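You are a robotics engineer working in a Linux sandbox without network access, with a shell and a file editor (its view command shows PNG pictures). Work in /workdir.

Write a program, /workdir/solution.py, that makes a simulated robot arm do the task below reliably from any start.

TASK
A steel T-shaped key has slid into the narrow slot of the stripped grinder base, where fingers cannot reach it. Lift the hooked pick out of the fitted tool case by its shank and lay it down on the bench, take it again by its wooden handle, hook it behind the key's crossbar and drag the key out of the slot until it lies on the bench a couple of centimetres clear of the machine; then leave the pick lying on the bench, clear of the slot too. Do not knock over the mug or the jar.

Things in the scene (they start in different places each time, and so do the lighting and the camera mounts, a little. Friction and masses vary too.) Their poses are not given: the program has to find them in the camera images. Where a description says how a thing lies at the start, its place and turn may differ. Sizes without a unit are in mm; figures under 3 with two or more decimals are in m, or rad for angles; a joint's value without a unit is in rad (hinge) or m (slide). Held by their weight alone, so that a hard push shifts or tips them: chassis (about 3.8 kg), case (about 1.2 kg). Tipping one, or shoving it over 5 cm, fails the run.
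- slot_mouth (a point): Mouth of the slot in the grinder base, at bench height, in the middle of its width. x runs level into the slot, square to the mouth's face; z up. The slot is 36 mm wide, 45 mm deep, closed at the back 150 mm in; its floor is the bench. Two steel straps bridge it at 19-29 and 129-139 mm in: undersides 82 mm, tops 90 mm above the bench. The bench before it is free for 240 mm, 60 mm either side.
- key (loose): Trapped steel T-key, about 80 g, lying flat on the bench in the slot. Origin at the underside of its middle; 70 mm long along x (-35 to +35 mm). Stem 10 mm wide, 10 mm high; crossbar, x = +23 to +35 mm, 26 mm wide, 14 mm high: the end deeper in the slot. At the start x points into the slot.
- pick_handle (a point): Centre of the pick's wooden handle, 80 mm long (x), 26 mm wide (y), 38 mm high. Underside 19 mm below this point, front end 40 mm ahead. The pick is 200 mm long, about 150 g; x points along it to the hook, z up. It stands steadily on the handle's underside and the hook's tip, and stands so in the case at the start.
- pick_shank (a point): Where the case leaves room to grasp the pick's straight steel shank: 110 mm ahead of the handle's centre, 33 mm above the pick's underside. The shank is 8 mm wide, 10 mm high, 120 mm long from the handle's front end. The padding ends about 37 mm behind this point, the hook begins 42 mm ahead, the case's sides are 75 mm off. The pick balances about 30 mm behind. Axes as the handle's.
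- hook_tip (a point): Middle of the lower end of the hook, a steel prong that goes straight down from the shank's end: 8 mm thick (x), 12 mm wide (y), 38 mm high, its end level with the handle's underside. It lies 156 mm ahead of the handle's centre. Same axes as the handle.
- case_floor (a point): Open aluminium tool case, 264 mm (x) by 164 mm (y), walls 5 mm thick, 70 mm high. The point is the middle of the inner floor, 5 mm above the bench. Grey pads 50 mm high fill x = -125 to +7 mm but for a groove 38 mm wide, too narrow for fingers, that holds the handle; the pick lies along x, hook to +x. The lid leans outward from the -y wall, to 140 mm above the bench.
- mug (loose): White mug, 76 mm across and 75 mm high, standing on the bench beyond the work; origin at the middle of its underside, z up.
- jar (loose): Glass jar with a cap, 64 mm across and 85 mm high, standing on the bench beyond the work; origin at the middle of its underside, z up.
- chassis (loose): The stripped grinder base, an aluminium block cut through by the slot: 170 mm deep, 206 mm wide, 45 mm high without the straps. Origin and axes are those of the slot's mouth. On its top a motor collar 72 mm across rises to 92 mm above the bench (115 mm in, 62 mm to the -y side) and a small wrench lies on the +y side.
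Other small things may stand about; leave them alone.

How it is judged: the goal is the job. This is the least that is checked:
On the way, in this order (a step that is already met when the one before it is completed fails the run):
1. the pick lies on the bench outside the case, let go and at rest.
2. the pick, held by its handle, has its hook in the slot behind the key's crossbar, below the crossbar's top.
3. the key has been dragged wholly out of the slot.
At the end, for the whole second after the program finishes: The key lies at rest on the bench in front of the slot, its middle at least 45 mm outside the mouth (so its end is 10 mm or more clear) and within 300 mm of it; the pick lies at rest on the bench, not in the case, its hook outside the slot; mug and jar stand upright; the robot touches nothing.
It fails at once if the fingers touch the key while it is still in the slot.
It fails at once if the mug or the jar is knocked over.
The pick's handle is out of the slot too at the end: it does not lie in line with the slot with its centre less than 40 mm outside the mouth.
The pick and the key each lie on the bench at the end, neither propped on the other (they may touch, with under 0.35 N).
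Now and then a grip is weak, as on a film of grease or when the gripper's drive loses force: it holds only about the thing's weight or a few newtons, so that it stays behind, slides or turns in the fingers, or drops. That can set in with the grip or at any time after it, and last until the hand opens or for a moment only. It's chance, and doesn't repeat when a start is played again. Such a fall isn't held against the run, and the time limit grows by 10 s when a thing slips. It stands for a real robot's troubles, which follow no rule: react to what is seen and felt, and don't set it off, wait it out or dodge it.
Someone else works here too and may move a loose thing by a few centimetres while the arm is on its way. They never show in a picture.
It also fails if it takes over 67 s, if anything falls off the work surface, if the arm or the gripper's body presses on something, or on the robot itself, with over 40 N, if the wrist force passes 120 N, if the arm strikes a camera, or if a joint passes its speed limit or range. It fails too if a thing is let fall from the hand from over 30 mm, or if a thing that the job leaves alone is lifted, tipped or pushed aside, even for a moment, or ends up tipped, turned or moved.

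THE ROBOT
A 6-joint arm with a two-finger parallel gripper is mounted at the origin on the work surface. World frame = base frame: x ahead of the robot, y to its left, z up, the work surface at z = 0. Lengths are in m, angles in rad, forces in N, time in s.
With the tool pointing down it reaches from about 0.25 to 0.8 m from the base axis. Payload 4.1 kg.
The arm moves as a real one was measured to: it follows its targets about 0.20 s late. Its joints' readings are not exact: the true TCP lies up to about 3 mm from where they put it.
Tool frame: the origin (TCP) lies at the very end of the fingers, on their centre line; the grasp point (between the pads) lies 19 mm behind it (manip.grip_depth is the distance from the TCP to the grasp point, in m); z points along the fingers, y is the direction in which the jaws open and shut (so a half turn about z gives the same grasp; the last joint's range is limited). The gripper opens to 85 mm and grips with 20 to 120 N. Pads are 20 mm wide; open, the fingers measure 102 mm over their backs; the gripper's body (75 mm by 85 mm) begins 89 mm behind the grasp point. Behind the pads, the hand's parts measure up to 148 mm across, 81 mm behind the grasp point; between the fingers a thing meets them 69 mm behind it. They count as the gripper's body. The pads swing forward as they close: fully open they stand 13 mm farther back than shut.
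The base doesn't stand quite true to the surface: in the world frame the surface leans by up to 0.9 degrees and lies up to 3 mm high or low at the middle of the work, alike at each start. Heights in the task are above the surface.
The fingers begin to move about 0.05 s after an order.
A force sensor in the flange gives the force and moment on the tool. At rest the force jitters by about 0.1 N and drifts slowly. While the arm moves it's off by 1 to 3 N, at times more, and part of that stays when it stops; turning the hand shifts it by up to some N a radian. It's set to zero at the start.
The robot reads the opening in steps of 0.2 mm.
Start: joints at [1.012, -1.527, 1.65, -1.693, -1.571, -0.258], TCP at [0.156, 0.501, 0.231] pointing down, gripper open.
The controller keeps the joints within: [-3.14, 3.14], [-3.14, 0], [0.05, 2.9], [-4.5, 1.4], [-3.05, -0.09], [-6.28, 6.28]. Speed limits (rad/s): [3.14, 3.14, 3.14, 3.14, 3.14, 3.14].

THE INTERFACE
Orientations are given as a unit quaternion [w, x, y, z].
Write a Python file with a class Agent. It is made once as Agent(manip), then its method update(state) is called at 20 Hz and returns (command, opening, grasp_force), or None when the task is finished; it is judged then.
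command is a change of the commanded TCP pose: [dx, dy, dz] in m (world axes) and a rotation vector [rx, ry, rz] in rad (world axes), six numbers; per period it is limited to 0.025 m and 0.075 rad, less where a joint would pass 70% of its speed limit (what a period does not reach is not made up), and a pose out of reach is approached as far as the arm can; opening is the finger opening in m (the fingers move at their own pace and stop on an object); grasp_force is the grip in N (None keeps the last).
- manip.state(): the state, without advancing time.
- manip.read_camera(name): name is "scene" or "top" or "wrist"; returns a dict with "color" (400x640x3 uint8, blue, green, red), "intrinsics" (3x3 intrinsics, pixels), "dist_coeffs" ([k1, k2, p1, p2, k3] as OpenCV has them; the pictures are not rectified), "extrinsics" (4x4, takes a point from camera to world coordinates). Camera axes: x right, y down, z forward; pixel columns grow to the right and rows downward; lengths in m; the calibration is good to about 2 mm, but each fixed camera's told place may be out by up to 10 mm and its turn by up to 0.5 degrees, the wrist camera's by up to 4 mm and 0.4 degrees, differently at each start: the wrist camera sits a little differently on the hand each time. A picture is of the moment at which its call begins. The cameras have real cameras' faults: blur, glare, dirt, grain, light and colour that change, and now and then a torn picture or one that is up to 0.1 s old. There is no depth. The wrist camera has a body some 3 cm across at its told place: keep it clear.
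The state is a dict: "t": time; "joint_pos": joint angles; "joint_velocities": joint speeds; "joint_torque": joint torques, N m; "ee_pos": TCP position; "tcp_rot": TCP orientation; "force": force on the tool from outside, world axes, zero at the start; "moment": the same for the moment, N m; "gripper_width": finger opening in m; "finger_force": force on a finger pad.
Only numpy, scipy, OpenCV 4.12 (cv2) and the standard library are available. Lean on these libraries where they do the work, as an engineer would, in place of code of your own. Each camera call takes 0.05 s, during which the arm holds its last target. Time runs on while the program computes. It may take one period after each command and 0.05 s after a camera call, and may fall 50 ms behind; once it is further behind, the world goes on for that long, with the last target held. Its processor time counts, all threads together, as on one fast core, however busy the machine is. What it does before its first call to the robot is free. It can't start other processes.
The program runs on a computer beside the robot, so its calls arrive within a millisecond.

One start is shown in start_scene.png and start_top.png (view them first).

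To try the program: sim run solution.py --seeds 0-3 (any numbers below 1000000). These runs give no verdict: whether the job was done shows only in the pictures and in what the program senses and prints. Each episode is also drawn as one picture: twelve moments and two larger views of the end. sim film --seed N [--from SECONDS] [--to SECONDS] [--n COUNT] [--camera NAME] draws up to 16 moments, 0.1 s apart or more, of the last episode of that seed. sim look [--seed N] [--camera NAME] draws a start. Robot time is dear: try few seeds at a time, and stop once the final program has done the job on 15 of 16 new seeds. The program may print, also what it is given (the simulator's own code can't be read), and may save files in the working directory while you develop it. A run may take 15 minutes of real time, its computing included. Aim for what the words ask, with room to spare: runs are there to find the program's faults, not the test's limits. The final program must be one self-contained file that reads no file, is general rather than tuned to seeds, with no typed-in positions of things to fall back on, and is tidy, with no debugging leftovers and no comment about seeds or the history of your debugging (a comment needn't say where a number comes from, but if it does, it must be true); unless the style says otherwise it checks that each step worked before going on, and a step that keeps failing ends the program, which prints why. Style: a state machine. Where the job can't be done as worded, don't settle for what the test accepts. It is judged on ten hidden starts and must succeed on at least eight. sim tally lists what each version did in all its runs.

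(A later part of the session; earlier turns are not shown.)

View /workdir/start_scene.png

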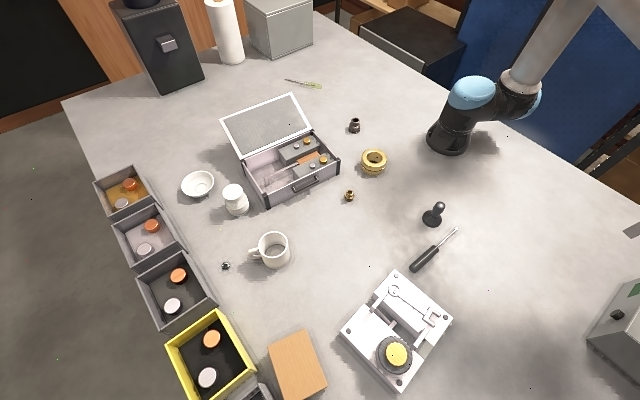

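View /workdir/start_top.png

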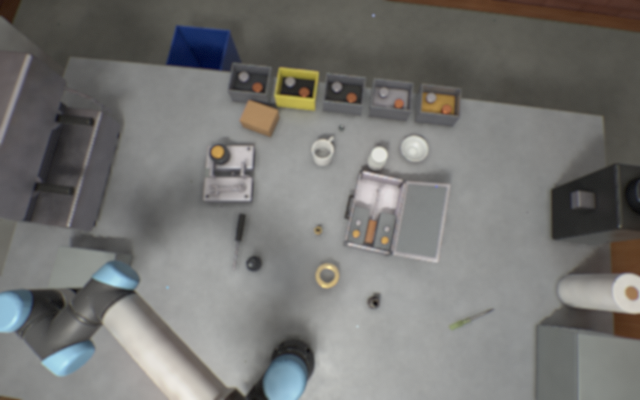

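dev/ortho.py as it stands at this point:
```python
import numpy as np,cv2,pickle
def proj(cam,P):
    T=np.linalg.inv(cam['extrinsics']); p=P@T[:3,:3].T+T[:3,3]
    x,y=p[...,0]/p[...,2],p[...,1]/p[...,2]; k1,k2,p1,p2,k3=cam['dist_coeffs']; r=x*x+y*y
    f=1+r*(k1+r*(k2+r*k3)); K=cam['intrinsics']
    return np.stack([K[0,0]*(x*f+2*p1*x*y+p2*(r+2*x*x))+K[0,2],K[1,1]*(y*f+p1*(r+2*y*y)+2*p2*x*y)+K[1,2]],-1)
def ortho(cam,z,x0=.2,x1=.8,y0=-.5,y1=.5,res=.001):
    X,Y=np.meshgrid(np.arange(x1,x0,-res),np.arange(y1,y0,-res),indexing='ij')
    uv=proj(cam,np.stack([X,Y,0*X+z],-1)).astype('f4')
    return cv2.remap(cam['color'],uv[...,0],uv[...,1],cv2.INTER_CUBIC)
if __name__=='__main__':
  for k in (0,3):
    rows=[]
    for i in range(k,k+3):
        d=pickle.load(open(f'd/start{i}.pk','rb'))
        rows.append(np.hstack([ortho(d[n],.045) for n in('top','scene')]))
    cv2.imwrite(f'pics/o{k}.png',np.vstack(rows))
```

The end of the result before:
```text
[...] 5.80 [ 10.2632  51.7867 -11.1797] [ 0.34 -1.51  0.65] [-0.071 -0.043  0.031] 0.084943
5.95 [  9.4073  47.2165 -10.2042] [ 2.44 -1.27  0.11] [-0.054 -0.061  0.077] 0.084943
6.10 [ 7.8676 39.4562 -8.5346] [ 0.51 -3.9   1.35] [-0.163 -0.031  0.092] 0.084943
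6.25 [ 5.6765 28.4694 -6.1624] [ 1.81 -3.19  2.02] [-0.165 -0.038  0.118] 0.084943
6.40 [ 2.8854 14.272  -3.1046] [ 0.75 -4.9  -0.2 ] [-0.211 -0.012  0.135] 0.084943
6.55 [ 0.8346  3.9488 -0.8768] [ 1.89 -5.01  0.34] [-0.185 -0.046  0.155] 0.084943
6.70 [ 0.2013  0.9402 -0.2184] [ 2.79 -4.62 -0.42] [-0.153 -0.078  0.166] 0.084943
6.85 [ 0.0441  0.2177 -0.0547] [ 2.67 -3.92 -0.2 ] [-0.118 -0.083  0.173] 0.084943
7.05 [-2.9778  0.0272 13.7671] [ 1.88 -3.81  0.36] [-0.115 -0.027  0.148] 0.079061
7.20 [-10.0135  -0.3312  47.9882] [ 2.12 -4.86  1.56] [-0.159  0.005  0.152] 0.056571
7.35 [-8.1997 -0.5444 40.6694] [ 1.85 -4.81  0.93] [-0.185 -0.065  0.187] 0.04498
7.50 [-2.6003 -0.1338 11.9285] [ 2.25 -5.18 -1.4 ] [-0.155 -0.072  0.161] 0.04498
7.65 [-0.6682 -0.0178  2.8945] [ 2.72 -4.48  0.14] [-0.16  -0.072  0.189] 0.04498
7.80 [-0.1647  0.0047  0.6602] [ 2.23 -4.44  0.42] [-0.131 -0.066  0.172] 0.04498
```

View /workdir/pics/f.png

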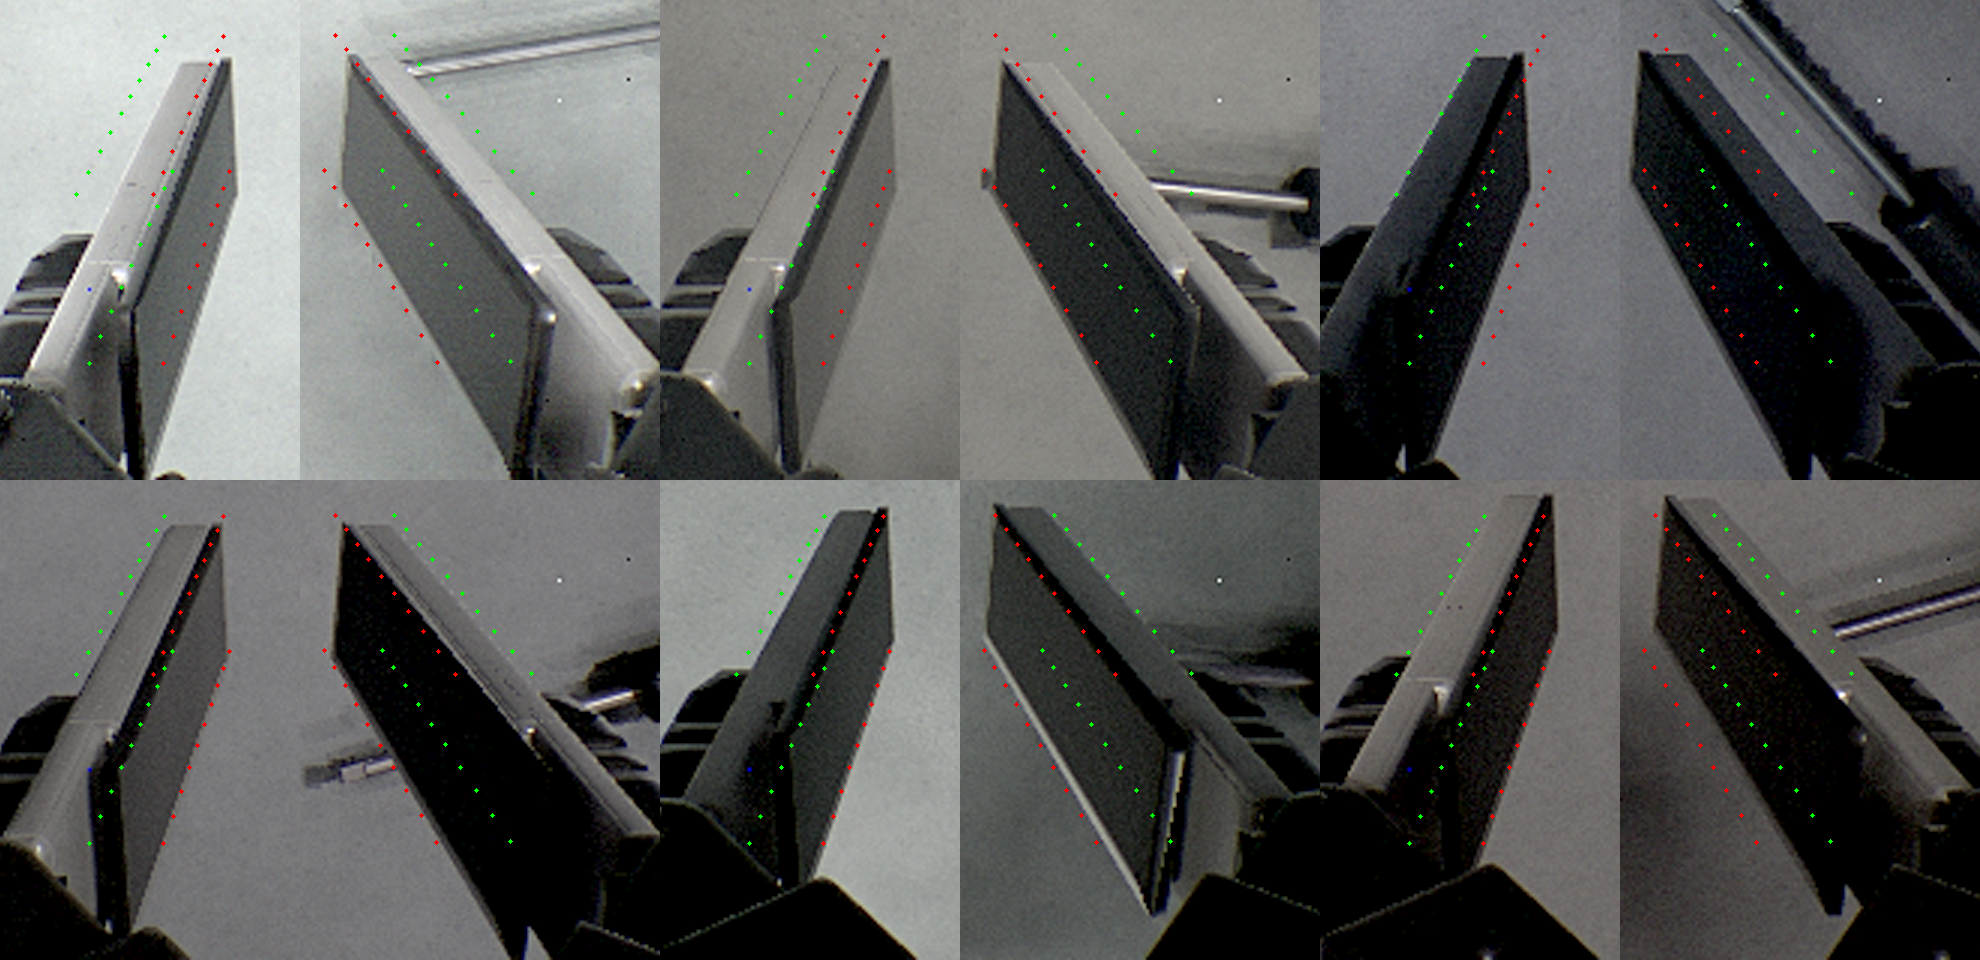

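```bash
cd /workdir; cat > dev/p1.py <<'E'
"""Fetch the hooked pick from its case and drag the trapped key out of the slot with it.

The fixed cameras find the grinder base and the pick roughly, by their yellow collar and wooden
handle.  The wrist camera, calibrated on the finger pads, then measures each thing by fitting its
known edges.  Agent is a state machine; each state is a generator that yields one command per
period, checks its result and returns the next state.  Lengths are in m, angles in rad.
"""
from collections import Counter, namedtuple

import cv2
import numpy as np
from numpy.lib.stride_tricks import sliding_window_view
from scipy.ndimage import map_coordinates
from scipy.optimize import least_squares
from scipy.spatial.transform import Rotation

cv2.setNumThreads(1)

MM = 1e-3
PERIOD = 0.05


# ---------------------------------------------------------------- geometry

def pose(x=0.0, y=0.0, z=0.0, yaw=0.0):
    c, s = np.cos(yaw), np.sin(yaw)
    return np.array([[c, -s, 0, x], [s, c, 0, y], [0, 0, 1, z], [0, 0, 0, 1]], float)


def turned(axis, angle):
    result = np.eye(4)
    result[:3, :3] = Rotation.from_euler(axis, angle).as_matrix()
    return result


def apply(frame, points):
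    return np.asarray(points) @ frame[:3, :3].T + frame[:3, 3]


def relative(frame, other):
    """`other` as seen from `frame`."""
    return np.linalg.solve(frame, other)


def yaw_of(frame):
    return np.arctan2(frame[1, 0], frame[0, 0])


def apart(a, b):
    """Level distance and turn between two poses."""
    return np.linalg.norm(a[:2, 3] - b[:2, 3]), abs(yaw_of(relative(a, b)))


DOWN = turned("x", np.pi)  # the tool points down, the wrist camera on its +x side


# ---------------------------------------------------------------- edge models

class Model:
    """Points with tangents along a thing's edges, from polylines given in mm."""

    def __init__(self, lines, plane, step):
        points, tangents = [], []
        for line in lines:
            line = np.array(line, float)
            for a, b in zip(line[:-1], line[1:]):
                length = np.linalg.norm(b - a)
                # Edges across the thing are few but fix its lengthwise place: sample them closer.
                count = max(1, round(length / (step if length > 30 else step / 2)))
                points += [a + (b - a) * (i + 0.5) / count for i in range(count)]
                tangents += [(b - a) / length] * count
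        self.points = np.array(points) * MM
        self.tangents = np.array(tangents)
        self.plane = plane * MM  # height of the face that most of the edges bound


def level(z, *corners):
    return [(x, y, z) for x, y in corners]


def circle(x, y, z, radius):
    return [(x + radius * np.cos(a), y + radius * np.sin(a), z) for a in np.linspace(0, 2 * np.pi, 13)]


def box(xs, ys, zs):
    return np.array([(x, y, z) for x in xs for y in ys for z in zs]) * MM


CHASSIS = Model(
    [level(45, (150, s * 18), (0, s * 18), (0, s * 103), (170, s * 103), (170, 0)) for s in (1, -1)]
    + [circle(x, y, 47, 6) for x in (15, 155) for y in (-88, 88)], plane=45, step=5)
COLLAR = np.array([115, -62, 92]) * MM

# The pick's origin is on its underside, below the handle's centre.
PICK = Model(
    [level(38, (-40, 0), (-40, s * 13), (40, s * 13), (40, s * 4), (152, s * 4), (152, s * 6),
           (160, s * 6), (160, 0)) for s in (1, -1)], plane=38, step=3)

KEY = Model(
    [level(14, (23, s * 5), (23, s * 13), (35, s * 13), (35, 0)) for s in (1, -1)]
    + [level(10, (23, s * 5), (-35, s * 5), (-35, 0)) for s in (1, -1)], plane=12, step=2.5)

# Outline of the open fingers as the wrist camera sees it; the tool's frame, but z up.
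PADS = Model(
    [line for s in (1, -1) for line in (
        [(10, s * 42.6, 13), (-10, s * 42.6, 13), (-10, s * 42.6, 48)],
        [(10, s * 49.6, 13), (10, s * 49.6, 48)])], plane=13, step=2)


# ---------------------------------------------------------------- vision

Fit = namedtuple("Fit", "pose quality")


class View:
    """One undistorted picture, with the pose of its camera."""

    def __init__(self, picture, camera_pose):
        self.matrix = picture["intrinsics"]
        self.camera = camera_pose
        self.projection = self.matrix @ np.linalg.inv(camera_pose)[:3]
        self.color = cv2.undistort(picture["color"], self.matrix, picture["dist_coeffs"]).astype(np.float32)
        blue, green, red = cv2.split(cv2.GaussianBlur(self.color, (0, 0), 0.8))
        warmth = cv2.GaussianBlur((red - blue) / (red + blue + 30), (0, 0), 0.8)
        self.features = cv2.merge([np.log((blue + 2 * green + red) / 4 + 15), warmth])
        self.clear = np.zeros(blue.shape, np.uint8)  # 1 where the picture can be used
        self.clear[4:-4, 4:-4] = 1

    def project(self, points):
        image = points @ self.projection[:, :3].T + self.projection[:, 3]
        return image[:, :2] / image[:, 2:]

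    def hide(self, corners):
        """Leave out what lies behind a convex body."""
        hull = cv2.convexHull(self.project(corners).round().astype(np.int32))
        cv2.fillConvexPoly(self.clear, hull, 0)

    def rectify(self, image, frame, radius, cell):
        """Map of the frame's xy plane about its origin: x along columns, y along rows."""
        half = round(radius / cell)
        grid = np.array([[cell, 0, -half * cell], [0, cell, -half * cell], [0, 0, 0], [0, 0, 1]])
        return cv2.warpPerspective(image, self.projection @ frame @ grid, (2 * half + 1,) * 2,
                                   flags=cv2.INTER_LINEAR | cv2.WARP_INVERSE_MAP)

    def search(self, model, guess, reach, turn, cell, pivot=None):
        """Pose near `guess` (within `reach` and `turn`) whose edges best follow the picture's."""
        pivot = model.points.mean(axis=0)[:2] if pivot is None else pivot[:2]
        points = (model.points[:, :2] - pivot) / cell
        frame = guess @ pose(*pivot, model.plane)
        extent = np.linalg.norm(points, axis=1).max()
        shift = round(reach / cell)
        radius = (extent + shift + 2) * cell
        patch = cv2.GaussianBlur(self.rectify(self.features, frame, radius, cell), (0, 0), 0.7)
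        clear = cv2.erode(self.rectify(self.clear, frame, radius, cell), np.ones((3, 3)))
        # Squaring a complex gradient doubles its angle, so light-to-dark counts as dark-to-light.
        gradient = cv2.Sobel(patch, -1, 1, 0, scale=1 / 8) + 1j * cv2.Sobel(patch, -1, 0, 1, scale=1 / 8)
        field = gradient[..., 0] ** 2 + gradient[..., 1] ** 2
        field *= clear / (np.abs(field) + np.float32(0.03 ** 2))
        windows = sliding_window_view(field, (2 * shift + 1,) * 2)
        places = points[:, 0] + 1j * points[:, 1]
        normals = -(model.tangents[:, 0] + 1j * model.tangents[:, 1]) ** 2
        corner = len(field) // 2 - shift
        best = Fit(guess, -np.inf)
        for yaw in np.linspace(-turn, turn, 2 * int(turn * extent / 1.5) + 1) if turn * extent >= 1.5 else [0.0]:
            at = np.round(places * np.exp(1j * yaw))
            weights = np.conj(normals * np.exp(2j * yaw)).astype(np.complex64) / len(at)
            scores = np.tensordot(weights, windows[at.imag.astype(int) + corner, at.real.astype(int) + corner], 1).real
            row, column = np.unravel_index(scores.argmax(), scores.shape)
            if scores[row, column] > best.quality:
                found = frame @ pose((column - shift) * cell, (row - shift) * cell, -model.plane, yaw)
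                best = Fit(found @ pose(*-pivot), scores[row, column])
        return best

    def edges(self, model, frame, reach):
        """For each model point in plain view: the point, its image normal and the edge found along it."""
        at = self.project(apply(frame, model.points))
        along = self.project(apply(frame, model.points + MM * model.tangents)) - at
        along /= np.linalg.norm(along, axis=1, keepdims=True)
        seen = map_coordinates(self.clear, at.T[::-1], order=0) > 0
        at, along = at[seen], along[seen]
        normal = along[:, ::-1] * [1, -1]
        offsets = np.arange(-reach - 1, reach + 1.1, 0.5)
        samples = at[:, None] + offsets[:, None] * normal[:, None]
        if not seen.any():
            return seen, normal, at, np.zeros(0)
        profile = sum(cv2.remap(self.features, (samples + k * along[:, None]).astype(np.float32), None,
                                cv2.INTER_LINEAR) for k in (-1, 0, 1)) / 3
        slope = np.linalg.norm(profile[:, 2:] - profile[:, :-2], axis=2)
        before, here, after = slope[:, :-2], slope[:, 1:-1], slope[:, 2:]
        peaks = np.where((here >= before) & (here > after), here, 0)
        offsets = offsets[2:-2]
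        pick = np.arange(len(at)), (peaks / (1 + (2 * offsets / reach) ** 2)).argmax(axis=1)
        fine = 0.25 * (after - before)[pick] / np.maximum((2 * here - before - after)[pick], 1e-6)
        return seen, normal, at + (offsets[pick[1]] + np.clip(fine, -0.5, 0.5))[:, None] * normal, peaks[pick]

    def refine(self, model, guess, free=(0, 1, 2, 3), reaches=(5, 3, 2.5)):
        """Fit the `free` ones of x, y, z, yaw to the edges; quality is the share of visible edge matched."""
        free = list(free)
        for reach in reaches:
            seen, normal, found, strength = self.edges(model, guess, reach)
            if seen.sum() < 0.15 * len(seen):
                return Fit(guess, 0.0)
            weight = np.minimum(strength / 0.05, 1)

            def moved(values):
                change = np.zeros(4)
                change[free] = values
                return guess @ pose(*change[:3] * MM, change[3] * 0.01)

            def misses(values):
                return ((self.project(apply(moved(values), model.points[seen])) - found) * normal).sum(axis=1)

            solution = least_squares(lambda v: np.r_[weight * misses(v), 0.05 * v], np.zeros(len(free)),
                                     loss="cauchy", f_scale=reach / 4, max_nfev=8).x
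            matched = (np.abs(misses(solution)) < 1.2) & (strength > 0.02)
            guess = moved(solution)
        return Fit(guess, matched.mean())

    def warm_blobs(self, height, cell=2 * MM, radius=0.6):
        """Yellow or brown patches within the arm's reach: (pose, length, width, yellowness)."""
        frame = pose(0.4, 0, height)
        image = cv2.GaussianBlur(self.rectify(self.color, frame, radius, cell), (0, 0), 1)
        coarse = image[::8, ::8]
        image /= np.median(coarse[coarse.sum(axis=2) > 0], axis=0)  # the bench is grey
        blue, _, red = cv2.split(image)
        warm = ((red - blue) / (red + blue + 0.1) > 0.18).astype(np.uint8)
        for contour in cv2.findContours(warm, cv2.RETR_EXTERNAL, cv2.CHAIN_APPROX_NONE)[0]:
            if cv2.contourArea(contour) < 60:
                continue
            centre, (length, width), angle = cv2.minAreaRect(contour)
            if length < width:
                length, width, angle = width, length, angle + 90
            b, g, r = cv2.mean(image, cv2.drawContours(np.zeros_like(warm), [contour], 0, 1, -1) & warm)[:3]
            where = frame @ pose(*(np.array(centre) * cell - radius), -height, np.radians(angle))
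            yield where, length * cell, width * cell, (g - b) / (r - b)
E
cat > dev/t1.py <<'E'
import sys,glob,pickle,time; sys.path.insert(0,'dev')
from p1 import *
np.set_printoptions(precision=1,suppress=True,linewidth=200)
def tcp(s):
    T=np.eye(4);T[:3,:3]=Rotation.from_quat(s['tcp_rot'],scalar_first=True).as_matrix();T[:3,3]=s['ee_pos'];return T
def sh(f): return '%s %.2f q=%.2f'%(f.pose[:3,3]*1e3,np.degrees(yaw_of(f.pose)),f.quality)
def draw(v,items,k=2):
    im=cv2.resize((255*(v.color/255)**.7).astype('u1'),None,fx=k,fy=k,interpolation=cv2.INTER_CUBIC)
    for m,p in items:
        for u in v.project(apply(p,m.points)): cv2.circle(im,tuple(int(round(a)) for a in (u+.5)*k-.5),1,(0,0,255),-1)
    return im
def pads(c,T):
    v=View(c,c['extrinsics']); g=T@DOWN
    f=v.search(PADS,g,.007,0,.0005); f2=v.refine(PADS,f.pose,(0,1,2),(6,4,2.5))
    return Fit(relative(g,f2.pose),f2.quality),f2.pose
def coarse(d):
    out=[]
    for n in('scene','top'):
        v=View(d[n],d[n]['extrinsics'])
        for p,l,w,y in v.warm_blobs(.092):
            if .03<w and l<.065 and y>.5:
                t=time.time();f=v.search(CHASSIS,p@pose(*-COLLAR[:2]),.012,np.pi,.003,COLLAR); print('  ',n,'chassis',sh(f),'%.3f'%(time.time()-t),sh(v.refine(CHASSIS,f.pose,(0,1,3),(3,2)))); out.append(f)
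    o2=[]
    for n in('scene','top'):
        v=View(d[n],d[n]['extrinsics'])
        for p,l,w,y in v.warm_blobs(.04):
            if .05<l<.1 and w<.05 and y<.5:
                for a in(0,np.pi):
                    f=v.search(PICK,p@pose(yaw=a),.012,.2,.002,np.zeros(2)); print('  ',n,'pick',sh(f),l,w,y);o2.append(f)
    return max(out,key=lambda f:f.quality).pose,max(o2,key=lambda f:f.quality).pose
if __name__=='__main__':
  for i in range(6):
    d=pickle.load(open(f'd/start{i}.pk','rb')); print(i,'pads',sh(pads(d['wrist'],tcp(d['state']))[0])); coarse(d)
  ims=[]
  for fn in sorted(glob.glob('w/*.pk')):
    d=pickle.load(open(fn,'rb')); print(fn); ch,pk=coarse(d)
    for k in('c0','c1','c2'): print('pads',sh(pads(d[k],tcp(d[k]['state']))[0]))
    T=tcp(d['c2']['state']); corr=np.linalg.inv(pads(d['c2'],T)[0].pose)
    for k in('c0','c1','c2','p0','p1'):
        T=tcp(d[k]['state'])@DOWN; v=View(d[k],T@corr@np.linalg.inv(T)@d[k]['extrinsics'])
        t=time.time()
        if k[0]=='c':
            f=v.search(CHASSIS,ch,.03,.15,.002); g=v.refine(CHASSIS,f.pose); it=[(CHASSIS,g.pose)];print(k,sh(f),sh(g),'%.3f'%(time.time()-t))
            if k!='c2':
                f=v.search(KEY,g.pose@pose(.06),.045,.3,.001); h=v.refine(KEY,f.pose,(0,1,3),(3,2.5));it.append((KEY,h.pose));print('   key',f.quality,sh(Fit(relative(g.pose,h.pose),h.quality)),'%.3f'%(time.time()-t))
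        else:
            f=v.search(PICK,pk,.03,.2,.0015); g=v.refine(PICK,f.pose);it=[(PICK,g.pose)];print(k,sh(f),sh(g),'%.3f'%(time.time()-t))
        if k in('c0','p0','p1'): ims.append(draw(v,it,3)[:1100,550:1450] if k=='c0' else draw(v,it,3)[:1100,800:1250])
  cv2.imwrite('pics/t.png',np.vstack([np.hstack(ims[:3]),np.hstack(ims[3:6])]))
E
OMP_NUM_THREADS=1 python3 dev/t1.py
```

View /workdir/pics/t.png

```text
0 pads [-2.6 -1.2  3.6] -0.00 q=0.78
   scene chassis [454.3  90.9   0. ] 72.52 q=0.60 0.040 [455.1  92.7   0. ] 72.06 q=0.87
   top chassis [462.9  95.2   0. ] 71.85 q=0.51 0.040 [461.3  93.9   0. ] 71.91 q=0.84
   top pick [ 366.4 -389.3    0. ] 172.84 q=0.18 0.07906661224365234 0.024738632202148437 0.35637243160745036
   top pick [ 366.9 -387.4    0. ] -12.89 q=0.32 0.07906661224365234 0.024738632202148437 0.35637243160745036
1 pads [-2.  -0.9  1.9] -0.00 q=0.83
   scene chassis [517.4 122.8   0. ] 73.81 q=0.67 0.042 [518.2 123.2   0. ] 74.50 q=0.91
   top chassis [529.5 120.8   0. ] 74.46 q=0.57 0.038 [528.1 118.6   0. ] 74.50 q=0.83
   scene pick [ 410.1 -378.9    0. ] 5.15 q=0.29 0.06441952514648437 0.01617978858947754 0.3798349872033893
   scene pick [ 413.9 -374.7    0. ] 175.99 q=0.11 0.06441952514648437 0.01617978858947754 0.3798349872033893
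   top pick [ 417.6 -385.1    0. ] 3.69 q=0.45 0.08408325195312501 0.02691179084777832 0.40230928891877527
   top pick [ 417.2 -379.1    0. ] 173.38 q=0.11 0.08408325195312501 0.02691179084777832 0.40230928891877527
2 pads [-2.3  2.5  3.1] -0.00 q=0.66
   scene chassis [604.3 284.2   0. ] 99.71 q=0.80 0.024 [604.8 284.8   0. ] 100.06 q=0.99
   top chassis [590.2 295.    0. ] 99.39 q=0.46 0.023 [587.7 292.4   0. ] 99.54 q=0.68
   scene pick [ 462.9 -220.3    0. ] 176.82 q=0.22 0.06634214782714844 0.021411426544189455 0.38372565754851545
   scene pick [ 462.9 -220.3    0. ] -2.03 q=0.54 0.06634214782714844 0.021411426544189455 0.38372565754851545
   scene pick [ 955. -268.    0.] 101.46 q=0.13 0.052000000000000005 0.034 0.3097238382180609
   scene pick [ 957. -284.    0.] -100.31 q=0.19 0.052000000000000005 0.034 0.3097238382180609
   top pick [ 446.4 -208.3    0. ] 172.99 q=0.17 0.07260832977294922 0.023079965591430666 0.375283344675745
   top pick [ 446.2 -210.3    0. ] -11.60 q=0.29 0.07260832977294922 0.023079965591430666 0.375283344675745
3 pads [-0.3  0.2  5. ] -0.00 q=0.77
   scene chassis [583.6  33.8   0. ] 75.76 q=0.68 0.025 [584.5  33.6   0. ] 76.34 q=0.96
   top chassis [582.7  26.8   0. ] 76.40 q=0.53 0.033 [581.4  25.6   0. ] 76.30 q=0.87
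   scene pick [ 322. -309.    0.] 173.12 q=0.16 0.068 0.018000000000000002 0.4386173679639815
   scene pick [ 326. -313.    0.] 2.29 q=0.29 0.068 0.018000000000000002 0.4386173679639815
   top pick [ 322. -313.    0.] 174.27 q=0.10 0.076 0.022 0.4272482156225284
   top pick [ 308. -323.    0.] -8.02 q=0.29 0.076 0.022 0.4272482156225284
4 pads [ 0.3 -0.2 -0.5] -0.00 q=0.93
   scene chassis [558.4 231.8   0. ] 73.81 q=0.71 0.025 [560.6 232.2   0. ] 74.30 q=0.91
   scene chassis [243.3 -14.8   0. ] 16.49 q=0.17 0.035 [242.  -11.1   0. ] 16.33 q=0.29
   scene chassis [214.7  -7.4   0. ] 6.47 q=0.19 0.025 [214.8  -9.4   0. ] 8.39 q=0.26
   top chassis [564.4 229.9   0. ] 73.17 q=0.57 0.025 [563.2 228.8   0. ] 73.41 q=0.84
   scene pick [944. -94.   0.] 101.46 q=0.15 0.052000000000000005 0.044 0.2971775003103678
   scene pick [ 944. -112.    0.] -101.46 q=0.15 0.052000000000000005 0.044 0.2971775003103678
   scene pick [ 944. -282.    0.] 101.46 q=0.12 0.056 0.036000000000000004 0.28397052855520405
   scene pick [ 944. -278.    0.] -101.46 q=0.06 0.056 0.036000000000000004 0.28397052855520405
   top pick [ 371.1 -313.2    0. ] 177.10 q=0.15 0.0739891357421875 0.02782874870300293 0.3826237174654917
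   top pick [ 371.1 -313.2    0. ] -5.19 q=0.44 0.0739891357421875 0.02782874870300293 0.3826237174654917
5 pads [ 4.1 -1.2  0.7] -0.00 q=0.80
   scene chassis [630.6 158.2   0. ] 80.61 q=0.69 0.047 [629.4 158.6   0. ] 80.49 q=0.90
   top chassis [624.3 160.    0. ] 79.64 q=0.51 0.043 [624.3 157.3   0. ] 79.67 q=0.86
   scene pick [ 407.9 -201.     0. ] 11.77 q=0.57 0.0670810317993164 0.021500329971313476 0.39253291181891636
   scene pick [ 405.6 -199.4    0. ] -172.82 q=0.21 0.0670810317993164 0.021500329971313476 0.39253291181891636
   scene pick [ 954. -286.    0.] 101.46 q=0.14 0.052000000000000005 0.04 0.29605315075161953
   scene pick [ 954. -286.    0.] -101.46 q=0.15 0.052000000000000005 0.04 0.29605315075161953
   top pick [ 396.2 -198.5    0. ] -1.15 q=0.28 0.07459524536132812 0.018782974243164063 0.40292688743642174
   top pick [ 407.6 -194.4    0. ] -162.82 q=0.16 0.07459524536132812 0.018782974243164063 0.40292688743642174
w/29202.pk
   scene chassis [572.2 212.6   0. ] 82.88 q=0.72 0.054 [572.1 213.1   0. ] 83.30 q=0.96
   scene chassis [460. -92.   0.] -163.17 q=0.18 0.052 [461.7 -94.3   0. ] -163.93 q=0.42
   top chassis [567.4 210.7   0. ] 83.53 q=0.48 0.051 [567.7 210.5   0. ] 82.95 q=0.71
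   scene pick [ 467.3 -183.6    0. ] 9.46 q=0.59 0.07660992431640626 0.02531744384765625 0.4058638876974513
   scene pick [ 465.4 -183.9    0. ] -169.39 q=0.22 0.07660992431640626 0.02531744384765625 0.4058638876974513
   scene pick [ 962. -267.    0.] 101.46 q=0.11 0.054 0.036000000000000004 0.3004629110784333
   scene pick [ 956. -289.    0.] -101.46 q=0.13 0.054 0.036000000000000004 0.3004629110784333
   top pick [ 456.6 -178.9    0. ] 5.65 q=0.35 0.07994319915771485 0.028122310638427735 0.40969312379473893
   top pick [ 463.2 -181.9    0. ] -166.33 q=0.19 0.07994319915771485 0.028122310638427735 0.40969312379473893
pads [-1.2 -1.4  4.8] 0.00 q=0.82
pads [-0.3 -1.2  5.1] 0.00 q=0.98
pads [-0.8 -1.3  5. ] -0.00 q=0.92
c0 [570.5 214.8   0. ] 82.88 q=0.81 [571.3 215.4  -2.5] 82.90 q=0.82 0.035
   key 0.79725355 [60.5  0.3  0. ] -1.14 q=0.99 0.081
c1 [570.7 216.8   0. ] 82.88 q=0.53 [571.4 215.7  -2.6] 82.87 q=0.83 0.033
   key 0.8223584 [59.7  0.5  0. ] -1.23 q=0.95 0.085
c2 [570.5 214.8   0. ] 82.88 q=0.32 [571.4 215.3  -2.7] 82.89 q=0.78 0.029
p0 [ 466.4 -177.9    0. ] 8.19 q=0.74 [ 466.6 -179.6   -1.5] 8.89 q=0.75 0.039
p1 [ 466.6 -179.1    0. ] 9.46 q=0.67 [ 466.6 -179.3   -3. ] 9.43 q=0.84 0.035
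w/29606.pk
   scene chassis [603.3 284.2   0. ] 99.71 q=0.78 0.042 [604.8 284.8   0. ] 100.07 q=0.98
   top chassis [590.2 295.    0. ] 99.39 q=0.46 0.048 [587.8 292.4   0. ] 99.55 q=0.69
   scene pick [ 462.9 -220.5    0. ] 176.82 q=0.23 0.06634214782714844 0.02096766662597656 0.3735212134213289
   scene pick [ 462.9 -220.5    0. ] -2.03 q=0.54 0.06634214782714844 0.02096766662597656 0.3735212134213289
   scene pick [ 955. -268.    0.] 101.46 q=0.13 0.052000000000000005 0.034 0.30586771661769435
   scene pick [ 957. -284.    0.] -100.31 q=0.19 0.052000000000000005 0.034 0.30586771661769435
   top pick [ 446. -207.    0.] 173.12 q=0.18 0.07200000000000001 0.022 0.37598717194385195
   top pick [ 446. -209.    0.] -11.46 q=0.29 0.07200000000000001 0.022 0.37598717194385195
pads [-2.3  2.5  2.4] -0.00 q=0.53
pads [-1.9  2.6  2.7] 0.00 q=0.66
pads [-1.8  2.6  2.5] 0.00 q=0.86
c0 [598.7 287.5   0. ] 99.71 q=0.78 [598.9 287.4  -2.6] 100.08 q=0.85 0.050
   key 0.8559284 [48.7 -0.1  0. ] -0.60 q=0.87 0.113
c1 [600.8 287.8   0. ] 101.14 q=0.56 [598.9 287.7  -2.5] 100.24 q=0.82 0.052
   key 0.8351076 [48.9 -0.   0. ] -0.63 q=0.89 0.150
c2 [598.7 287.5   0. ] 99.71 q=0.40 [598.7 287.3  -2.3] 99.99 q=0.84 0.031
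p0 [ 456.9 -220.8    0. ] -4.58 q=0.73 [ 456.4 -220.5    0.1] -4.31 q=0.84 0.050
p1 [ 459.8 -222.2    0. ] -3.31 q=0.69 [ 460.1 -221.7    1.7] -3.30 q=0.87 0.058
w/31366.pk
   scene chassis [558.4 231.8   0. ] 73.81 q=0.72 0.044 [560.6 232.2   0. ] 74.29 q=0.92
   scene chassis [242.4 -15.2   0. ] 16.49 q=0.17 0.036 [241.2 -13.    0. ] 16.96 q=0.27
   scene chassis [214.7  -7.4   0. ] 6.47 q=0.19 0.030 [214.2 -10.1   0. ] 8.61 q=0.26
   top chassis [564.4 229.9   0. ] 73.17 q=0.57 0.026 [563.2 228.8   0. ] 73.37 q=0.85
   scene pick [944. -94.   0.] 101.46 q=0.15 0.052000000000000005 0.044 0.30404611137834064
   scene pick [ 944. -112.    0.] -101.46 q=0.15 0.052000000000000005 0.044 0.30404611137834064
   scene pick [ 944. -282.    0.] 101.46 q=0.12 0.056 0.036000000000000004 0.29140427429253735
   scene pick [ 944. -278.    0.] -101.46 q=0.07 0.056 0.036000000000000004 0.29140427429253735
   top pick [ 369.5 -313.7    0. ] 173.88 q=0.15 0.07545438385009766 0.028241254806518554 0.3888485970994837
   top pick [ 371.7 -311.9    0. ] -6.12 q=0.44 0.07545438385009766 0.028241254806518554 0.3888485970994837
pads [-0.  -0.3 -1.5] -0.00 q=0.93
pads [ 0.  -0.2 -1.5] 0.00 q=0.83
pads [ 0.3 -0.3 -1.5] 0.00 q=0.83
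c0 [569.7 234.8   0. ] 73.81 q=0.68 [570.  233.3  -1.9] 74.23 q=0.83 0.026
   key 0.80429214 [53.4 -0.5 -0. ] -1.95 q=0.98 0.078
c1 [569.8 234.8   0. ] 75.25 q=0.49 [570.1 233.5  -2.1] 74.30 q=0.78 0.037
   key 0.8004496 [52.8 -0.5  0. ] -2.08 q=0.94 0.092
c2 [569.1 232.9   0. ] 73.81 q=0.24 [569.7 232.7  -1.8] 74.34 q=0.85 0.028
p0 [ 382.7 -322.1    0. ] -6.12 q=0.70 [ 382.1 -321.7   -3.2] -6.04 q=0.89 0.036
p1 [ 384.2 -322.3    0. ] -6.12 q=0.73 [ 382.8 -321.8   -2.1] -5.98 q=0.77 0.037
```

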